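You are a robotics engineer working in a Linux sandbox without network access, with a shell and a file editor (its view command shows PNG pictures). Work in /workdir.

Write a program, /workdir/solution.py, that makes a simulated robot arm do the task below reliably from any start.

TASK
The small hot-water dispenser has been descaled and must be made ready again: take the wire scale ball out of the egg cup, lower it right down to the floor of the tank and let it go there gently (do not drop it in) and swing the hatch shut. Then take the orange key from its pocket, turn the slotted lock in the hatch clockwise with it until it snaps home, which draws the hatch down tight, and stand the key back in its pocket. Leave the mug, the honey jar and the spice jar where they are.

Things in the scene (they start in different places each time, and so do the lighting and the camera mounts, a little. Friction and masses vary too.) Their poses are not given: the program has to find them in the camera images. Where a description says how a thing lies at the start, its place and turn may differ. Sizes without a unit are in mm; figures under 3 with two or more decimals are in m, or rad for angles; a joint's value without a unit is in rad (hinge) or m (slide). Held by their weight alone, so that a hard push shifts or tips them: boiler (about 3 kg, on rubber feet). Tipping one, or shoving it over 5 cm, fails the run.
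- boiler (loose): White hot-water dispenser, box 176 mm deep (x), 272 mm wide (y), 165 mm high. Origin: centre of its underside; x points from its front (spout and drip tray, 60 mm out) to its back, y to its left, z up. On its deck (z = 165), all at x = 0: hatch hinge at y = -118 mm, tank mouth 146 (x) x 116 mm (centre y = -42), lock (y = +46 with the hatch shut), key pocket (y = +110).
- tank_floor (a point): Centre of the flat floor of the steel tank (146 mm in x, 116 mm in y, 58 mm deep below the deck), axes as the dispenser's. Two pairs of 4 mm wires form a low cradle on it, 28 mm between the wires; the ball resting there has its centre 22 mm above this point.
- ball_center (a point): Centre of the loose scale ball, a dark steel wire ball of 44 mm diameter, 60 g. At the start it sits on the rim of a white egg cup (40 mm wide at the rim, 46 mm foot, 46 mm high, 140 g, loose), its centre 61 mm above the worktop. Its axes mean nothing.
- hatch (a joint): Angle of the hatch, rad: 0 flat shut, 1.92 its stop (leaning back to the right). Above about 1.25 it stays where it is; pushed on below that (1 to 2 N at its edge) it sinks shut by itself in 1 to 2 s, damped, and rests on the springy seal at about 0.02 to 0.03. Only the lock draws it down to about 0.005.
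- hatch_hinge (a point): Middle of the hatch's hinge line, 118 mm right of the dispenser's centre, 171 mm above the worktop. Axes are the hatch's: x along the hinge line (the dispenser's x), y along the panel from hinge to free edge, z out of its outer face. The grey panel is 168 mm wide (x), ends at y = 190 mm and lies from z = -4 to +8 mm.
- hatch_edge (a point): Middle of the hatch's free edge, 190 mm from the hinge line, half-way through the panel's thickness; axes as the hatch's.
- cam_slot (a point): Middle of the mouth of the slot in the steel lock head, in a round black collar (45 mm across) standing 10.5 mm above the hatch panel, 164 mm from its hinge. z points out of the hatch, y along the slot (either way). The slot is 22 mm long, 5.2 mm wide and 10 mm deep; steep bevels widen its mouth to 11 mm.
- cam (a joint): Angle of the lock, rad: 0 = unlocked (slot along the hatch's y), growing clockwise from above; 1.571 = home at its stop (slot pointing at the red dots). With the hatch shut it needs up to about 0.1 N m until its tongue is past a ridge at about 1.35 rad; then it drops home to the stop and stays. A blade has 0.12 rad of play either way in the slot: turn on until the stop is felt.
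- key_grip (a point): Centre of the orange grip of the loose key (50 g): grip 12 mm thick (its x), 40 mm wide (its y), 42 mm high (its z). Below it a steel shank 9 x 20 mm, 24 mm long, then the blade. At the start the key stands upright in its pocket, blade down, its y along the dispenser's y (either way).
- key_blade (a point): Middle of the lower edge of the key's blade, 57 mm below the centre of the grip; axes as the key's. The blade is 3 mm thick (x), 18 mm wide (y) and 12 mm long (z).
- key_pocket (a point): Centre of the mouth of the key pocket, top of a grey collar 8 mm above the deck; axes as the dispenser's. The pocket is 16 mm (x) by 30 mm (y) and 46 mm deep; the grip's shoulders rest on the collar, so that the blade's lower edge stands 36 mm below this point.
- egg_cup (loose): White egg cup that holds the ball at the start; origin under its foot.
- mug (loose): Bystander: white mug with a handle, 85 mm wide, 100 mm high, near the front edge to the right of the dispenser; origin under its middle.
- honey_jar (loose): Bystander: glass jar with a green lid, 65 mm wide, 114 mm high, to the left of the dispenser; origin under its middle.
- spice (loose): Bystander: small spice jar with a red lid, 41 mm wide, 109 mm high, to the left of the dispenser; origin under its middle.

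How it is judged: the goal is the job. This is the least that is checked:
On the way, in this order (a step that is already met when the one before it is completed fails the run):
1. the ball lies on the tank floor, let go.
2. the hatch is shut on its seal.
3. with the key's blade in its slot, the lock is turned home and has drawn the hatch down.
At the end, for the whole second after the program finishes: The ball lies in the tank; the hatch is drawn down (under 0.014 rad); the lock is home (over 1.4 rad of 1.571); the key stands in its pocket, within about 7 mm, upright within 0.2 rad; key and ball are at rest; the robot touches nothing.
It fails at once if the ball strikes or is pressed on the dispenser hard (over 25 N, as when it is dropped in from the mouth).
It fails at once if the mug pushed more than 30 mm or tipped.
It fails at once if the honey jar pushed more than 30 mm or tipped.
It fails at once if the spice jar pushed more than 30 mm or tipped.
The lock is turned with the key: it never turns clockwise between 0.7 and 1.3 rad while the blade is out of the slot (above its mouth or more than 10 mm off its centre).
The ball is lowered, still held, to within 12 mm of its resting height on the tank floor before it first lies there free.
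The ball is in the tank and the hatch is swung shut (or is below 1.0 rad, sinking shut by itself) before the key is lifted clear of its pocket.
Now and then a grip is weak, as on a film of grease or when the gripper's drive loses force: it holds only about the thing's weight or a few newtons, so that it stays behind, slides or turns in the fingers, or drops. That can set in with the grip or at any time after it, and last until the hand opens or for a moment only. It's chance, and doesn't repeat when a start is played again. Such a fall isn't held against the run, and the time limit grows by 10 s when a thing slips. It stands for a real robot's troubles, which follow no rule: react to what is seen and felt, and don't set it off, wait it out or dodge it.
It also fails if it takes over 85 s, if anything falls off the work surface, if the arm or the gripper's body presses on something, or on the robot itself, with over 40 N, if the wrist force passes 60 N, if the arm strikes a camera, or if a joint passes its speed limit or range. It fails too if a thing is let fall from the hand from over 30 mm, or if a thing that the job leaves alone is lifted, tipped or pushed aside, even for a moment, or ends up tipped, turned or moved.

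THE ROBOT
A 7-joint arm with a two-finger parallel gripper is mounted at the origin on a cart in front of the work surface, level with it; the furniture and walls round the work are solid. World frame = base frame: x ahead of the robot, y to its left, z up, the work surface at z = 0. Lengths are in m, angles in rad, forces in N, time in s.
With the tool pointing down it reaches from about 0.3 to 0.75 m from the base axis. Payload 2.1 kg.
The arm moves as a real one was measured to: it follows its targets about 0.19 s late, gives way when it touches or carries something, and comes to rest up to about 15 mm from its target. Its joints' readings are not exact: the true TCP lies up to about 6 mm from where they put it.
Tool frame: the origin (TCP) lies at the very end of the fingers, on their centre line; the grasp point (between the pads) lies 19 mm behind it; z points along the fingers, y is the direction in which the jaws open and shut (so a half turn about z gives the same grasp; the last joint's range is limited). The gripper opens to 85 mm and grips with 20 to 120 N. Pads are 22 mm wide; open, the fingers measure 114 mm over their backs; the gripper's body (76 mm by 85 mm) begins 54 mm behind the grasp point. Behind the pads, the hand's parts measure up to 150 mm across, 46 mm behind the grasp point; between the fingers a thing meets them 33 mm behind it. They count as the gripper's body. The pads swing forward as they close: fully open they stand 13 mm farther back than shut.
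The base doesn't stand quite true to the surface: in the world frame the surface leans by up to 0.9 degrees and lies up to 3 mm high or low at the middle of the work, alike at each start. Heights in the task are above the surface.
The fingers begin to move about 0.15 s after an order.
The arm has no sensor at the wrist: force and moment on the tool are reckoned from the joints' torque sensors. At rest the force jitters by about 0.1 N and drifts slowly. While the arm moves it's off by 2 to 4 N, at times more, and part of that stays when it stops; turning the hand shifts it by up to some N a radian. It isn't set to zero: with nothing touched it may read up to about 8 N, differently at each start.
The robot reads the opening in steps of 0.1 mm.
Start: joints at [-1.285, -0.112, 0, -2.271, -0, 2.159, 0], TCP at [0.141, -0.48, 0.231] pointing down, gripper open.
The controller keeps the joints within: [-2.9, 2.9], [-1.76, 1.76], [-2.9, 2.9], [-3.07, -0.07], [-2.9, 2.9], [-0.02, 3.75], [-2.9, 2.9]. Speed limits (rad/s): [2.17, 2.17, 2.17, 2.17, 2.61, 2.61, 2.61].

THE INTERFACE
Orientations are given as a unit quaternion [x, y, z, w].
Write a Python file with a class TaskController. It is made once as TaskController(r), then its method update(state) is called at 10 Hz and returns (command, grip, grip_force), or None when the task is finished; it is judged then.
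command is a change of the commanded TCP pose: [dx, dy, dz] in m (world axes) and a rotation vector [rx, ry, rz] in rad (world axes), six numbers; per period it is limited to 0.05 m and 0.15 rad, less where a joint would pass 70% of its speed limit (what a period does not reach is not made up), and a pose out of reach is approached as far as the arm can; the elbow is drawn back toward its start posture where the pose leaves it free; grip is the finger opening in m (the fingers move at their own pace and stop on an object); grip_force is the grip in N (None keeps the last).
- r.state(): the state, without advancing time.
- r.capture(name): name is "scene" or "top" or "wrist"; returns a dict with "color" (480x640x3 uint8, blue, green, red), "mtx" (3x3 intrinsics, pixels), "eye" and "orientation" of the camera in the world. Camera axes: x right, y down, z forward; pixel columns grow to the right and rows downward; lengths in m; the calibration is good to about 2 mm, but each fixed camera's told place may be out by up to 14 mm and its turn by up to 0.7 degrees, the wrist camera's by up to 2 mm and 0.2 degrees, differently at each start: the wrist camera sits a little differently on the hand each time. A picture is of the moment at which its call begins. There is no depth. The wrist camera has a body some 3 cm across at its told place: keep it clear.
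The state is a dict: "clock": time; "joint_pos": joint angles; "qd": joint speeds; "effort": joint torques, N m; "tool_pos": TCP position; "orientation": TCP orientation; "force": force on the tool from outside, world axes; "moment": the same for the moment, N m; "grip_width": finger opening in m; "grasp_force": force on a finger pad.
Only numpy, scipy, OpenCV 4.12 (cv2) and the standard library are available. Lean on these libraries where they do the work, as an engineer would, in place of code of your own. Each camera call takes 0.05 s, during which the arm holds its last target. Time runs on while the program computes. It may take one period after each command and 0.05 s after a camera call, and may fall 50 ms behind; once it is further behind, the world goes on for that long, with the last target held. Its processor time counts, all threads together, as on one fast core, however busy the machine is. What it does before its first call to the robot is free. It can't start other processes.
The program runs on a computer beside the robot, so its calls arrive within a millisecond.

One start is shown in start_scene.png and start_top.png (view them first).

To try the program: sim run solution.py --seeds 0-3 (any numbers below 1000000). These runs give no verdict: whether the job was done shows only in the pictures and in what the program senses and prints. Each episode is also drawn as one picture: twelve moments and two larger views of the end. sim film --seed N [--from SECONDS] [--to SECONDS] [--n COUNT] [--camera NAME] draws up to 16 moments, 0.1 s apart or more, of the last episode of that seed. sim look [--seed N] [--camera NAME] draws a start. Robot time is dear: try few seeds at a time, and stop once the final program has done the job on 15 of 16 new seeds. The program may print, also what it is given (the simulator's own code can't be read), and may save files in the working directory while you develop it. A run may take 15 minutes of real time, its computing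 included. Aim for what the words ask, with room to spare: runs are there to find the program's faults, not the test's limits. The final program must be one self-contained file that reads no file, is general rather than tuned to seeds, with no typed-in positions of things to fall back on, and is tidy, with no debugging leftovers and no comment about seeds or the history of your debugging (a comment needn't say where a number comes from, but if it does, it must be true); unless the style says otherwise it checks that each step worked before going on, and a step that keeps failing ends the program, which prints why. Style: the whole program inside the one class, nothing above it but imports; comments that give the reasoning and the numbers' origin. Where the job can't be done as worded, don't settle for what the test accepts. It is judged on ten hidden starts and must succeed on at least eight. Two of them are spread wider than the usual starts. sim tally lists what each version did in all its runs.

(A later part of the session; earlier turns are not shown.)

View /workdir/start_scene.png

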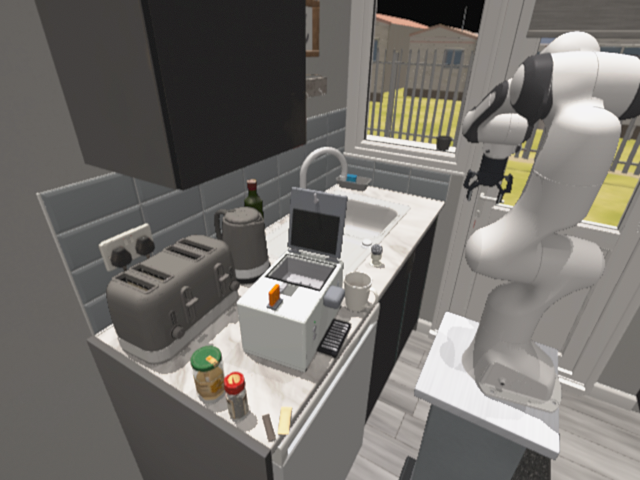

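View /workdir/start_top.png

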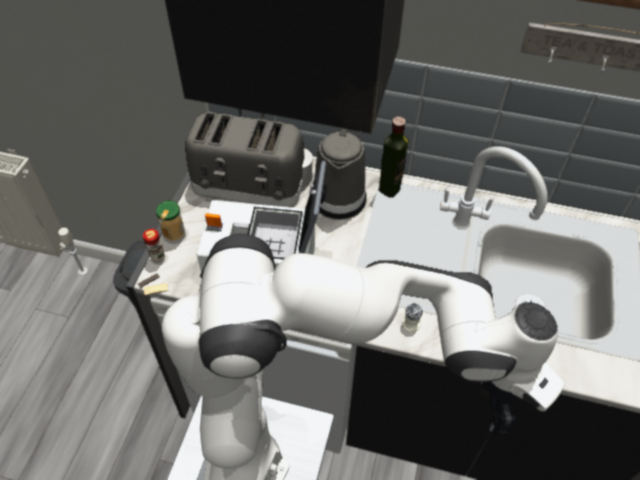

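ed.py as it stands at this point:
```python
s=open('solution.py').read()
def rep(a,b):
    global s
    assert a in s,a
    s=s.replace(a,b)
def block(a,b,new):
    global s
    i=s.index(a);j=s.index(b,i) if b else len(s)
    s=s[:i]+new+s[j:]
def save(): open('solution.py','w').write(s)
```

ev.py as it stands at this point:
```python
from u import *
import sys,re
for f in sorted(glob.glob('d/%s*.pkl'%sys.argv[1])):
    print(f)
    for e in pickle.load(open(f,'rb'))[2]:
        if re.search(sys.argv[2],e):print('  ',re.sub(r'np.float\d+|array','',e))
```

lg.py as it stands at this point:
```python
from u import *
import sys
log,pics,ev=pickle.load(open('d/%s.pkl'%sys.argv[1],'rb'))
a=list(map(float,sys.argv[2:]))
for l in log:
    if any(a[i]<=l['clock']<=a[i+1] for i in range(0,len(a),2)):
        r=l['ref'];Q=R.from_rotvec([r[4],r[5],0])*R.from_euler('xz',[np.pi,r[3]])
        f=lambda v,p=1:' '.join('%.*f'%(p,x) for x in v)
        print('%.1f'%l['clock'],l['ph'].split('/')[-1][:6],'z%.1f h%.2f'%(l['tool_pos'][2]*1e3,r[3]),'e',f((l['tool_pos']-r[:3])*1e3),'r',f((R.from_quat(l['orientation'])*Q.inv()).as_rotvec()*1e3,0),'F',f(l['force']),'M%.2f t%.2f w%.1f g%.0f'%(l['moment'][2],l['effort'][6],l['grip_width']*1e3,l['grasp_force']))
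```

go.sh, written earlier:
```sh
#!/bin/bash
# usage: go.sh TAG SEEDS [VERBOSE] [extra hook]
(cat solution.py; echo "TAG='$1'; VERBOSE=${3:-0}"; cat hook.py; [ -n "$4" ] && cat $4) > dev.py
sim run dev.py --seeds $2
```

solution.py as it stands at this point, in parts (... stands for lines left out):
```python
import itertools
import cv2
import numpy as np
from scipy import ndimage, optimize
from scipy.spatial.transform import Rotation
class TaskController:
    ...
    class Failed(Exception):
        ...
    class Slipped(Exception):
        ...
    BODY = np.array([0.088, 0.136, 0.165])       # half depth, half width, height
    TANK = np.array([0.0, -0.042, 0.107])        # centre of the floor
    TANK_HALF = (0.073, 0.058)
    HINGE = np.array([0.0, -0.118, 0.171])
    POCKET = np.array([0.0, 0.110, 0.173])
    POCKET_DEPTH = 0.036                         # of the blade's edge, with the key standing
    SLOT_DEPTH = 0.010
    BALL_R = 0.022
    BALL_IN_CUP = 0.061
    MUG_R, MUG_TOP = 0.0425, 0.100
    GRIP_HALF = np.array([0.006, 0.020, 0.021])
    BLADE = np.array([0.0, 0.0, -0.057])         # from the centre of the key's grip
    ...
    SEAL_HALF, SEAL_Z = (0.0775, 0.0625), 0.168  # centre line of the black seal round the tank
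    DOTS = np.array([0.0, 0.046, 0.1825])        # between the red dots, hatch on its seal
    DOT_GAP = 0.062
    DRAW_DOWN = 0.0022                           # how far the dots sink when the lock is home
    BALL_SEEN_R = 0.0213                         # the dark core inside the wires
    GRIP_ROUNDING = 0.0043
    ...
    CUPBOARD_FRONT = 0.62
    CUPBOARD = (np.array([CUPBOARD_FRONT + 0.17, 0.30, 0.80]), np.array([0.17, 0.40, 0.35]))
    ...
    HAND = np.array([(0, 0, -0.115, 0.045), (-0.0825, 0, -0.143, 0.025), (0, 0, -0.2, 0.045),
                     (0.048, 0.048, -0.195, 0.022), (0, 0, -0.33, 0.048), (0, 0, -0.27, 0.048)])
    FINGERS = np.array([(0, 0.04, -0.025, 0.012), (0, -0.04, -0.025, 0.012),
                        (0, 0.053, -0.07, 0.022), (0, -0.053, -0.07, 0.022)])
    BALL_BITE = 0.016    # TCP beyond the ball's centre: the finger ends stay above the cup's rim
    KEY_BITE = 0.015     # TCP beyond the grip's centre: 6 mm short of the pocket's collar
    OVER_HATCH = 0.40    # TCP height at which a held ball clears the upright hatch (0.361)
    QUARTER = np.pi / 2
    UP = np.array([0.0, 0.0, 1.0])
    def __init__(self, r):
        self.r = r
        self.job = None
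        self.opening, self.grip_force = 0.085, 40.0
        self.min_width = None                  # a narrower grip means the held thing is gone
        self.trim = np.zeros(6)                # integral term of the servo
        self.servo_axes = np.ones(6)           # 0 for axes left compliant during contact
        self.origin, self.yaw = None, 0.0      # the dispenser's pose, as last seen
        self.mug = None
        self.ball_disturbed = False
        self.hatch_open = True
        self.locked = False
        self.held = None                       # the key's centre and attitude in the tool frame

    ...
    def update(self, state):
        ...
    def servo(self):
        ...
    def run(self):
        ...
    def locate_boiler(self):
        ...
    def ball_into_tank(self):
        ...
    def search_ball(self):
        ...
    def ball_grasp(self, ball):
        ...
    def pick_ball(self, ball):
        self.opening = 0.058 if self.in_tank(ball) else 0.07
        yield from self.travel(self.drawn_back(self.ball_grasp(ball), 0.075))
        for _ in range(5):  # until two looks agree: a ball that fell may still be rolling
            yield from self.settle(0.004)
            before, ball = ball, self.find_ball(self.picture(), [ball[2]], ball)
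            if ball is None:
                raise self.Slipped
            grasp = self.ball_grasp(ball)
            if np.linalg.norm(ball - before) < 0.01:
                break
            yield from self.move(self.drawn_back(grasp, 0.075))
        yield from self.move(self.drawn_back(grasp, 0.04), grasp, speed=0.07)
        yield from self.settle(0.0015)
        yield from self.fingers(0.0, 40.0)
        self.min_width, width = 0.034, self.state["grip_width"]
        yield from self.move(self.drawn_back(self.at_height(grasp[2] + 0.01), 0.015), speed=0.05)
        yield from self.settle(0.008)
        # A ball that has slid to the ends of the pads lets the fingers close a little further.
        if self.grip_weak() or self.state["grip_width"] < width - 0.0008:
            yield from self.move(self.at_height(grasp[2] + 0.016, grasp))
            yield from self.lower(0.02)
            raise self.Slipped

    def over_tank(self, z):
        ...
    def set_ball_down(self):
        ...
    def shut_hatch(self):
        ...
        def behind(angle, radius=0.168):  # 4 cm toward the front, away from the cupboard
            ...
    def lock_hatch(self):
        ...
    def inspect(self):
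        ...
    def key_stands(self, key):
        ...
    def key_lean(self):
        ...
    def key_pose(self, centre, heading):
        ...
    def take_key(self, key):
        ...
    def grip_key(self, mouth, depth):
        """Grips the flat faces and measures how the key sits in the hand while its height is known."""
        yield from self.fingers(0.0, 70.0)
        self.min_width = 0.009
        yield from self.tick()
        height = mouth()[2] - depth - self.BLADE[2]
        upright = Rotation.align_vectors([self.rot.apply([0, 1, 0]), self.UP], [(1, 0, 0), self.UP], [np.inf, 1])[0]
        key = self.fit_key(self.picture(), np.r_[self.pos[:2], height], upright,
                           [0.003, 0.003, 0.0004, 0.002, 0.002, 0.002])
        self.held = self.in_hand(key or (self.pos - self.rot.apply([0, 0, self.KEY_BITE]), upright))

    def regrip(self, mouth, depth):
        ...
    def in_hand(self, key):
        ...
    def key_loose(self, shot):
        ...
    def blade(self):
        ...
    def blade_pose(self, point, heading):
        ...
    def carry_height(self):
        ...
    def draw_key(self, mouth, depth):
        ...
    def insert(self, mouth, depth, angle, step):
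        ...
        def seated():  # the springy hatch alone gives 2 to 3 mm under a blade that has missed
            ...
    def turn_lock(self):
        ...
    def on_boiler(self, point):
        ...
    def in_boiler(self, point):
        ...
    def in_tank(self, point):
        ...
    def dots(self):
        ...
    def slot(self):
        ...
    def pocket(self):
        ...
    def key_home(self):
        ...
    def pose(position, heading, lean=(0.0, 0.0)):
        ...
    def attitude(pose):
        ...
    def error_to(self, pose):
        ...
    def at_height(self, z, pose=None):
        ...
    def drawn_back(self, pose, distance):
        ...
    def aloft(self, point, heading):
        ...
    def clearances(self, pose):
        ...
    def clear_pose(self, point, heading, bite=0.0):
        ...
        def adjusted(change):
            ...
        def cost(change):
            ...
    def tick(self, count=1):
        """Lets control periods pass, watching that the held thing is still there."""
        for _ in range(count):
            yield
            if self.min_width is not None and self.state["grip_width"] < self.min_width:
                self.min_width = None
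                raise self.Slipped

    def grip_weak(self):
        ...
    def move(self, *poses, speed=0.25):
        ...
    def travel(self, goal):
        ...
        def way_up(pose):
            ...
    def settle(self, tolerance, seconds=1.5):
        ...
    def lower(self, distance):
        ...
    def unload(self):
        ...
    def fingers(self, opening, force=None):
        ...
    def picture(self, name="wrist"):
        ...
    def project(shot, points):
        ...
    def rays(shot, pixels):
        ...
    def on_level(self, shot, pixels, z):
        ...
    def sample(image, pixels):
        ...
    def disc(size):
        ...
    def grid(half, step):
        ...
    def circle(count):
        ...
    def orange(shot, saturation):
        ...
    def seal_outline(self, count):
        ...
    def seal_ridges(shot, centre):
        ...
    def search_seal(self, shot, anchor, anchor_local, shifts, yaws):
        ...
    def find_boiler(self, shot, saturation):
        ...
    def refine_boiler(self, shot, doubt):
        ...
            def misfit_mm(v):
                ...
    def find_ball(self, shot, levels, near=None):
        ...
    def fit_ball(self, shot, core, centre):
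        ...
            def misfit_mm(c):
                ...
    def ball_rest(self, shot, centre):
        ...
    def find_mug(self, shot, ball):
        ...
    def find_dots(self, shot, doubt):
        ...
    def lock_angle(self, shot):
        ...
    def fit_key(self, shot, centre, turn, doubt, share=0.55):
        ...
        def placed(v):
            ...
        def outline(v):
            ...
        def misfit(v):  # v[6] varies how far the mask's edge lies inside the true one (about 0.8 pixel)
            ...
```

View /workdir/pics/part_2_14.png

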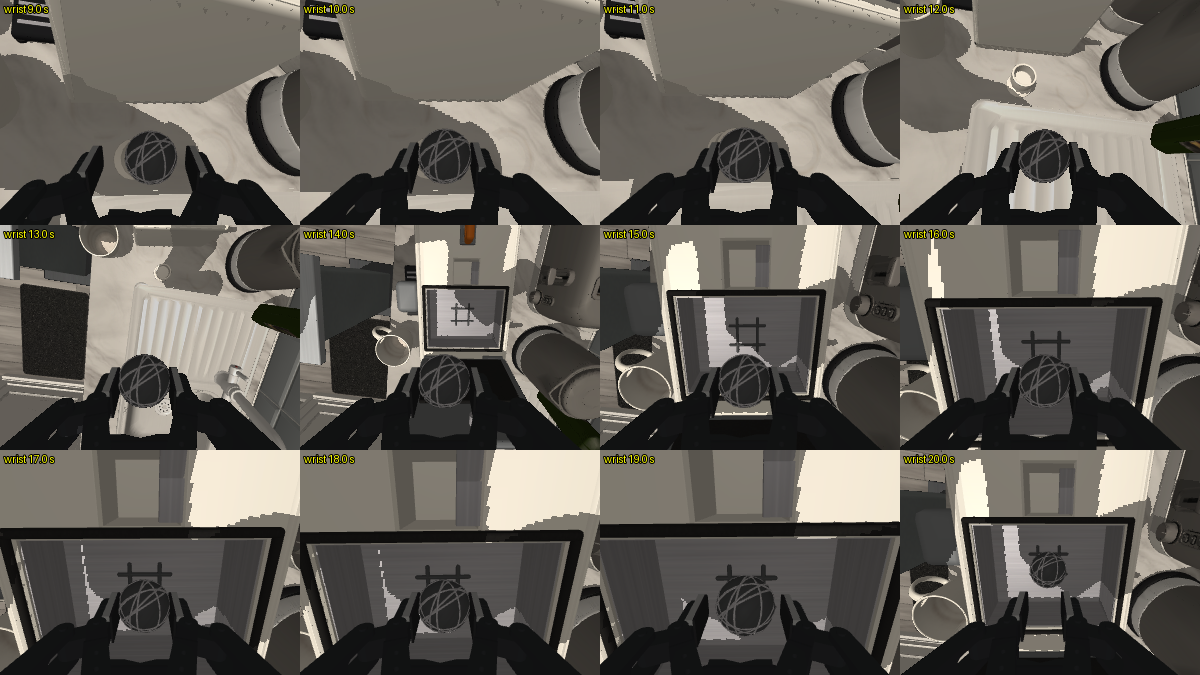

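```bash
cd /workdir; python3 - <<'E'
from ed import *
block("        yield from self.move(self.over_tank(rest + 0.018)","        yield from self.move(self.over_tank(0.2)",'''        start = 0.018
        for _ in range(2):  # a ball that sits low in the fingers touches early; that has to be felt twice
            yield from self.move(self.over_tank(rest + start), speed=0.08)
            yield from self.settle(0.002)
            touched = yield from self.lower(start + 0.018)
            self.unload()
            early = self.pos[2] - self.over_tank(rest)[2]
            if touched and early < 0.009:
                break
            start = max(early, 0.0) + 0.012
        if not touched or early > 0.022:
            raise self.Failed("the tank floor was not felt where it should be")
        yield from self.fingers(0.062)
''')
save()
E
cat > inj.py <<'E'
_B2=TaskController
class TaskController(_B2):
    def update(s,st):
        c=super().update(st)
        if c is None: return c
        ph=s._log[-1]['ph']
        for f in FAULTS:
            if not f.get('on') and not f.get('done') and f['when'](s,ph): f['on']=1; print('INJECT',ph,round(st['clock'],1))
            if f.get('on'):
                f['n']-=1
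                if f['n']<0 or c[1]>0: f['on']=0; f['done']=1
                else: c=(c[0],f['w'],c[2])
        return c
    def key_lean(s):
        return np.array([0,-.1]) if LEAN else super().key_lean()
LEAN=0
A=dict(when=lambda s,p:'pick_ball/move' in p and s.min_width,w=.046,n=9)
B=dict(when=lambda s,p:'tank/travel' in p and s.pos[2]>.3 and s.in_boiler(s.pos)[1]>s.in_boiler(s._log[-4]['tool_pos'])[1]+.004,w=.047,n=4)
C=dict(when=lambda s,p:'set_ball_down' in p,w=.047,n=5)
D=dict(when=lambda s,p:'insert/move' in p,w=.0125,n=1)
Ee=dict(when=lambda s,p:'turn_lock' in p,w=.022,n=99)
F=dict(when=lambda s,p:'lock_hatch/draw_key' in p,w=.0128,n=99)
G=dict(when=lambda s,p:'insert/move' in p and s.locked and s.in_boiler(s.pos)[1]>.06,w=.0125,n=1)
E
r(){ (cat inj.py; echo "$3") > inj_$1.py; ./go.sh $1 $2 0 inj_$1.py; }; r i1 15 'FAULTS=[A,D]'; r i2 7 'FAULTS=[C,Ee]'; r i3 17 'FAULTS=[F];LEAN=1'; r i4 3 'FAULTS=[B,G]'
```

```text
seed 15: ran (65.63 s, 0.28 s of it while the program computed)
  peaks (forces smoothed over 0.04 s; joint_speed as a share of its limit): {'wrist_N': 5.05, 'joint_speed': 0.5}
  printed:
    INJECT ball_into_tank/pick_ball/move 9.4
    The ball is not firmly in the hand; looking for it again.
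    INJECT lock_hatch/insert/move 39.0
    The key is not in the hand; looking for it again.
    Done: ball in the tank, hatch locked, key in its pocket.
    id 04707
seed 15 drawn, picture: /workdir/pics/film_31_15.png
1 run
seed 7: ran (62.8 s, 0.35 s of it while the program computed)
  peaks (forces smoothed over 0.04 s; joint_speed as a share of its limit): {'wrist_N': 20.38, 'joint_speed': 0.5}
  printed:
    INJECT ball_into_tank/set_ball_down/move 14.5
    The ball is not firmly in the hand; looking for it again.
    INJECT lock_hatch/turn_lock 45.2
    Done: ball in the tank, hatch locked, key in its pocket.
    id 07429
seed 7 drawn, picture: /workdir/pics/film_32_7.png
1 run
seed 17: ran (59.7 s, 0.15 s of it while the program computed)
  peaks (forces smoothed over 0.04 s; joint_speed as a share of its limit): {'wrist_N': 7.05, 'joint_speed': 0.57}
  printed:
    INJECT lock_hatch/draw_key/move 43.6
    The key is loose or has moved in the fingers.
    Done: ball in the tank, hatch locked, key in its pocket.
    id 22297
seed 17 drawn, picture: /workdir/pics/film_33_17.png
1 run
seed 3: ran (68.06 s, 0.51 s of it while the program computed)
  peaks (forces smoothed over 0.04 s; joint_speed as a share of its limit): {'wrist_N': 7.15, 'joint_speed': 0.5}
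  printed:
    INJECT ball_into_tank/travel/move 11.8
    The ball is not firmly in the hand; looking for it again.
    INJECT lock_hatch/insert/move 60.2
    The key is loose or has moved in the fingers.
    Done: ball in the tank, hatch locked, key in its pocket.
    id 12512
seed 3 drawn, picture: /workdir/pics/film_34_3.png
1 run
```

```bash
cd /workdir; python3 ev.py i 'ball|lower|angle|False|None'; python3 ev.py i3 key | tail -8;  python3 ev.py i4 key | tail -4; python3 lg.py i2_07429 14.4 25 | awk 'NR%4==0'
```

View /workdir/pics/film_34_3.png

```text
d/i1_04707.pkl
   5.4 #2 ball [ 0.4341 -0.2701  0.061 ] (([ 0.434 , -0.2704,  0.0593]), 0.88, 0.34)
   7.4 #3 ball [ 0.4384 -0.2646  0.061 ] (([ 0.4384, -0.2641,  0.0623]), 0.79, 0.41)
   12.4 #4 ball [ 0.437  -0.2648  0.061 ] (([ 0.437 , -0.2632,  0.0651]), 0.79, 0.57)
   13.3 #5 ball [ 0.437  -0.2647  0.061 ] (([ 0.437 , -0.2634,  0.0641]), 0.79, 0.56)
   23.2 #6 lower True [  1.2 -42.5 114.7] lean [0. 0.]
   34.2 #8 angle 0.22000000000000064
   41.3 #11 angle 0.24000000000000066
   50.8 #14 lower True [  0.4  46.6 181.4] lean [0. 0.]
   62.4 #18 lower True [  0.9 109.6 136.9] lean [0. 0.]
   64.2 #20 angle 1.5600000000000018
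d/i2_07429.pkl
   5.5 #2 ball [ 0.4082 -0.3084  0.061 ] (([ 0.408 , -0.3089,  0.0589]), 1.0, 0.38)
   7.5 #3 ball [ 0.4114 -0.3028  0.061 ] (([ 0.4113, -0.303 ,  0.0605]), 0.9, 0.45)
   17.4 #5 ball [0.4984 0.1317 0.1269] (([0.4986, 0.1326, 0.1295]), 0.85, 0.48)
   18.5 #6 ball [0.4981 0.1321 0.1269] (([0.4982, 0.1329, 0.1289]), 0.9, 0.45)
   24.5 #6 lower True [  1.7 -41.7 114.1] lean [0. 0.]
   35.5 #8 angle 0.1800000000000006
   45.2 #11 lower True [  0.5  46.5 181.5] lean [ 0. -0.]
   48.8 #13 lower False [  0.7  44.8 181.4] lean [0. 0.]
   59.5 #16 lower True [  0.9 109.7 136.1] lean [ 0. -0.]
   61.4 #18 angle 1.5600000000000018
d/i3_22297.pkl
   5.5 #2 ball [ 0.4067 -0.2067  0.061 ] (([ 0.4084, -0.2075,  0.0712]), 0.71, 0.48)
   7.4 #3 ball [ 0.4123 -0.1982  0.061 ] (([ 0.4123, -0.1988,  0.0594]), 0.85, 0.32)
   8.2 #4 ball [ 0.4142 -0.1959  0.061 ] (([ 0.4147, -0.1908,  0.0739]), 0.67, 0.39)
   18.6 #5 lower True [  0.9 -41.6 115.6] lean [0. 0.]
   29.5 #7 angle 0.1600000000000006
   39.4 #10 lower True [  1.5  47.1 181.2] lean [ 0.  -0.1]
   46.7 #13 lower False [  0.3  45.6 168.4] lean [ 0.  -0.1]
   56.1 #16 lower True [  0.7 110.4 136.5] lean [ 0.1  -0.11]
   58.3 #18 angle 1.5800000000000018
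d/i4_12512.pkl
   5.4 #2 ball [ 0.4428 -0.2554  0.061 ] (([ 0.4428, -0.2556,  0.0518]), 0.88, 0.36)
   7.4 #3 ball [ 0.4483 -0.2502  0.061 ] (([ 0.4483, -0.25  ,  0.0616]), 0.98, 0.33)
   14.2 #4 ball None None
   14.7 #5 ball None None
   16.3 #6 ball None None
   16.8 #7 ball None None
   19.4 #8 ball [ 0.4573 -0.1268  0.022 ] (([ 0.4567, -0.1311,  0.0388]), 0.94, 0.48)
   21.8 #9 ball [ 0.4621 -0.1176  0.022 ] (([ 0.4621, -0.1176,  0.0221]), 0.88, 0.59)
   22.7 #10 ball [ 0.4619 -0.1174  0.022 ] (([ 0.462 , -0.1174,  0.0215]), 0.92, 0.59)
   32.9 #11 lower True [  0.5 -41.1 118.1] lean [0. 0.]
   43.9 #13 angle 0.24000000000000066
   54.0 #16 lower True [  0.6  46.2 180.9] lean [ 0. -0.]
   65.1 #20 lower True [  0.8 110.2 138.1] lean [-0. -0.]
   66.6 #22 angle 1.5400000000000018
   39.4 #11 key [ -4.3  46.8 237.7] [ 0.018 -0.102 -0.158] hand [  1.3   0.6 -14.2] 0.79
   43.6 #12 key [ -4.6  45.1 238. ] [ 0.094 -0.065 -1.675] hand [  1.2   0.6 -14.8] 0.85
   44.6 #13 key [ -0.9  47.5 241.9] [ 0.088 -0.066 -1.641] hand [ 0.8  0.4 -2.8] 0.83
   48.3 #14 key [ -0.9  44.8 237.4] [ 0.012  0.012 -1.637] hand [  4.6   0.8 -14. ] 1.00
   49.1 #15 key [  1.   45.5 253.7] [ 0.015  0.01  -1.639] hand [  4.2   0.8 -14.4] 1.00
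   51.6 #16 key [ -6.  108.1 252.4] [ 0.001 -0.098 -0.008] hand [  4.6   0.8 -13.3] 0.92
   56.1 #17 key [ -5.1 110.1 192.6] [ 0.007 -0.102 -0.009] hand [  4.5   0.7 -13.4] 1.00
   58.3 #18 key [ -2.  108.3 193.9] [-0.003  0.007 -0.034] hand [-1.3 -2.9 38.6] 1.00
   59.3 #19 key [  5.4  45.8 253.8] [ 0.001 -0.002 -1.641] hand [  1.7   0.3 -14.2] 0.86
   61.6 #20 key [ -0.8 108.9 235.9] [ 0.    -0.002  0.003] hand [2.2 0.2 2.9] 0.99
   65.1 #21 key [  0.7 110.6 194.4] [ 0.003 -0.002  0.002] hand [2.7 0.2 3.6] 1.00
   66.6 #22 key [  0.7 110.3 193.7] [0.008 0.01  0.013] hand [ 0.9  0.9 41.5] 1.00
14.8 move z208.7 h-1.71 e 0.4 -1.3 28.2 r 2 -1 -4 F -0.1 -4.8 0.7 M-0.17 t0.18 w47.0 g0
15.2 move z170.2 h-1.71 e 0.2 -2.3 34.2 r 1 -2 -4 F 0.1 -3.0 0.2 M-0.10 t0.25 w41.1 g0
15.6 finger z149.3 h-1.71 e 2.9 1.2 13.2 r 1 -9 -1 F 0.6 -3.3 1.9 M-0.11 t0.23 w24.6 g0
16.0 move z132.7 h-1.71 e -1.5 -0.7 -8.3 r -0 8 -3 F 0.7 -2.1 1.0 M-0.03 t0.21 w58.0 g0
16.4 move z147.6 h-1.71 e 4.7 1.0 -63.2 r -0 -13 -0 F 2.0 -3.0 -2.2 M-0.01 t0.06 w58.0 g0
16.8 move z216.6 h-1.71 e 5.2 -2.1 -3.4 r -16 -26 -3 F 1.8 -3.2 0.5 M-0.03 t-0.21 w58.0 g0
17.2 settle z218.1 h-1.71 e -0.1 -1.4 -1.9 r -7 -9 -7 F 1.7 -3.2 -0.5 M-0.02 t-0.36 w58.0 g0
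17.8 move z217.3 h-1.71 e -1.5 1.2 26.0 r -3 -3 -2 F 1.6 -3.1 -0.0 M-0.03 t-0.37 w58.0 g0
18.2 settle z189.0 h-1.71 e -2.2 -0.4 3.0 r -4 21 -1 F -0.5 -4.0 0.5 M-0.16 t-0.51 w58.0 g0
18.7 move z184.8 h-1.71 e 1.8 1.3 10.9 r 1 8 0 F -0.1 -3.8 0.6 M-0.14 t-0.46 w58.0 g0
19.1 move z166.7 h-1.71 e -1.8 -0.1 31.9 r 4 -3 -0 F 1.4 -4.0 -0.1 M-0.05 t-0.33 w58.0 g0
19.5 move z125.9 h-1.71 e -1.7 0.9 15.0 r 7 2 -0 F 2.0 -2.7 0.0 M0.02 t-0.21 w58.0 g0
19.9 settle z111.1 h-1.71 e -0.8 1.3 0.2 r 8 5 -1 F 0.2 -1.9 0.1 M-0.06 t-0.20 w58.0 g0
20.3 finger z111.3 h-1.71 e 0.0 1.1 0.4 r 6 2 1 F 0.5 -1.9 0.0 M-0.04 t-0.05 w58.0 g0
20.7 move z111.7 h-1.71 e 0.4 0.4 -1.6 r 3 0 5 F -0.1 -2.1 1.3 M-0.06 t0.11 w42.0 g40
21.1 move z114.0 h-1.71 e 1.4 0.5 -21.9 r 3 -4 5 F -0.7 -3.2 -1.4 M-0.15 t0.11 w42.0 g41
21.5 settle z132.1 h-1.71 e 1.4 0.3 -3.8 r 4 -14 5 F 1.0 -2.4 -0.0 M-0.03 t0.32 w42.0 g41
21.9 settle z133.7 h-1.71 e -1.0 -1.7 4.7 r 1 -6 2 F 1.8 -2.3 -1.1 M0.02 t0.37 w42.0 g41
22.3 settle z130.0 h-1.71 e -2.7 -0.8 1.1 r -1 1 1 F 1.6 -2.2 -0.9 M0.01 t0.35 w42.0 g41
22.7 lower z129.2 h-1.71 e -0.8 -0.5 2.8 r -1 1 0 F 1.6 -1.5 -0.4 M0.02 t0.38 w42.0 g41
23.1 lower z125.5 h-1.71 e -1.9 -0.6 8.1 r -3 8 0 F 1.2 -2.3 0.2 M-0.02 t0.33 w42.0 g41
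23.5 lower z118.1 h-1.71 e -0.9 -0.4 6.7 r -3 9 -0 F -0.8 -2.3 -1.1 M-0.13 t0.23 w42.0 g41
23.9 lower z112.7 h-1.71 e 1.3 0.3 7.3 r -1 4 -0 F 1.5 -2.8 -1.7 M-0.02 t0.33 w42.0 g41
24.3 lower z112.0 h-1.71 e 1.7 0.1 8.1 r -1 2 -1 F -2.1 -3.4 4.6 M-0.01 t0.30 w42.0 g41
24.7 finger z112.2 h-1.71 e 0.2 0.1 0.2 r -1 1 -1 F 0.4 -2.4 -1.3 M-0.07 t0.24 w48.0 g0
```

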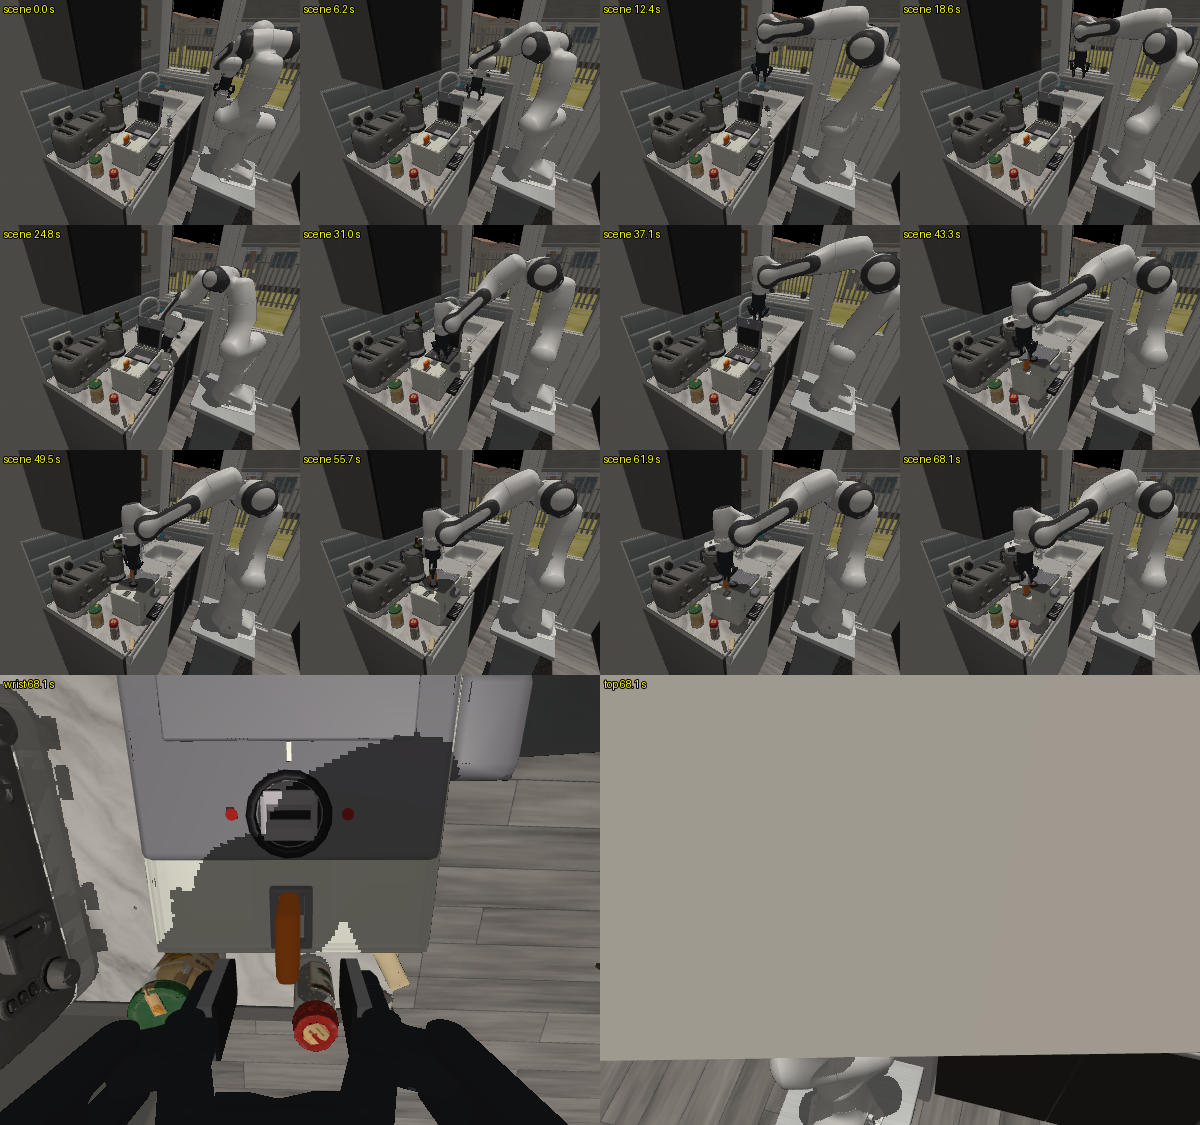

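```bash
cd /workdir; python3 - <<'E'
from ed import *
rep('''                self.min_width = None
                raise self.Slipped
''','''                # The reference runs ahead of the arm: call it back, lest the fingers ram what fell.
                self.ref = np.r_[self.pos + 0.015 * self.UP, self.past[-3][3:]]
                self.min_width = None
                raise self.Slipped
''')
rep("self.min_width, width = 0.034,","self.min_width, width = 0.038,")
rep("self.min_width = 0.009\n","self.min_width = 0.009  # the 12 mm grip reads about 11 mm when squeezed\n")
save()
E
r(){ (cat inj.py; echo "$3") > inj_$1.py; ./go.sh $1 $2 0 inj_$1.py; }; r j1 7 "D['when']=lambda s,p:'insert/move' in p and s.in_boiler(s.pos)[1]<.108;FAULTS=[C,D]"; python3 ev.py j1 'key|lower'
```

```text
seed 7: ran (46.93 s, 0.28 s of it while the program computed)
  peaks (forces smoothed over 0.04 s; joint_speed as a share of its limit): {'wrist_N': 17.17, 'joint_speed': 0.5}
  printed:
    INJECT ball_into_tank/set_ball_down/move 14.5
    The ball is not firmly in the hand; looking for it again.
    INJECT lock_hatch/insert/move 40.1
    The key is loose or has moved in the fingers.
    The key is not in the hand; looking for it again.
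    Stopped: the key is not standing in its pocket.
    id 07429
seed 7 drawn, picture: /workdir/pics/film_35_7.png
1 run
d/j1_07429.pkl
   23.9 #6 lower True [  1.2 -41.9 115.8] lean [0. 0.]
   35.0 #8 key [  0.  109.5 193.7] [0.014 0.002 0.002] hand [-2.  -3.6 40.8] 0.96
   38.0 #9 key [  1.1 110.2 193.8] [ 0.    -0.001  0.   ] hand [  0.5   0.9 -14.6] 0.80
   39.7 #10 key [  1.5 111.5 253.3] [ 0.003 -0.002  0.   ] hand [  1.5   0.9 -13.4] 0.85
   41.5 #11 key None 0.12
   41.5 #11 key [  3.7  67.1 230.3] [ 0.225 -0.025 -0.174] hand [12.2  1.1 19.7] 0.64
   44.6 #12 key None None
   45.1 #13 key None None
   45.5 #14 key None None
```

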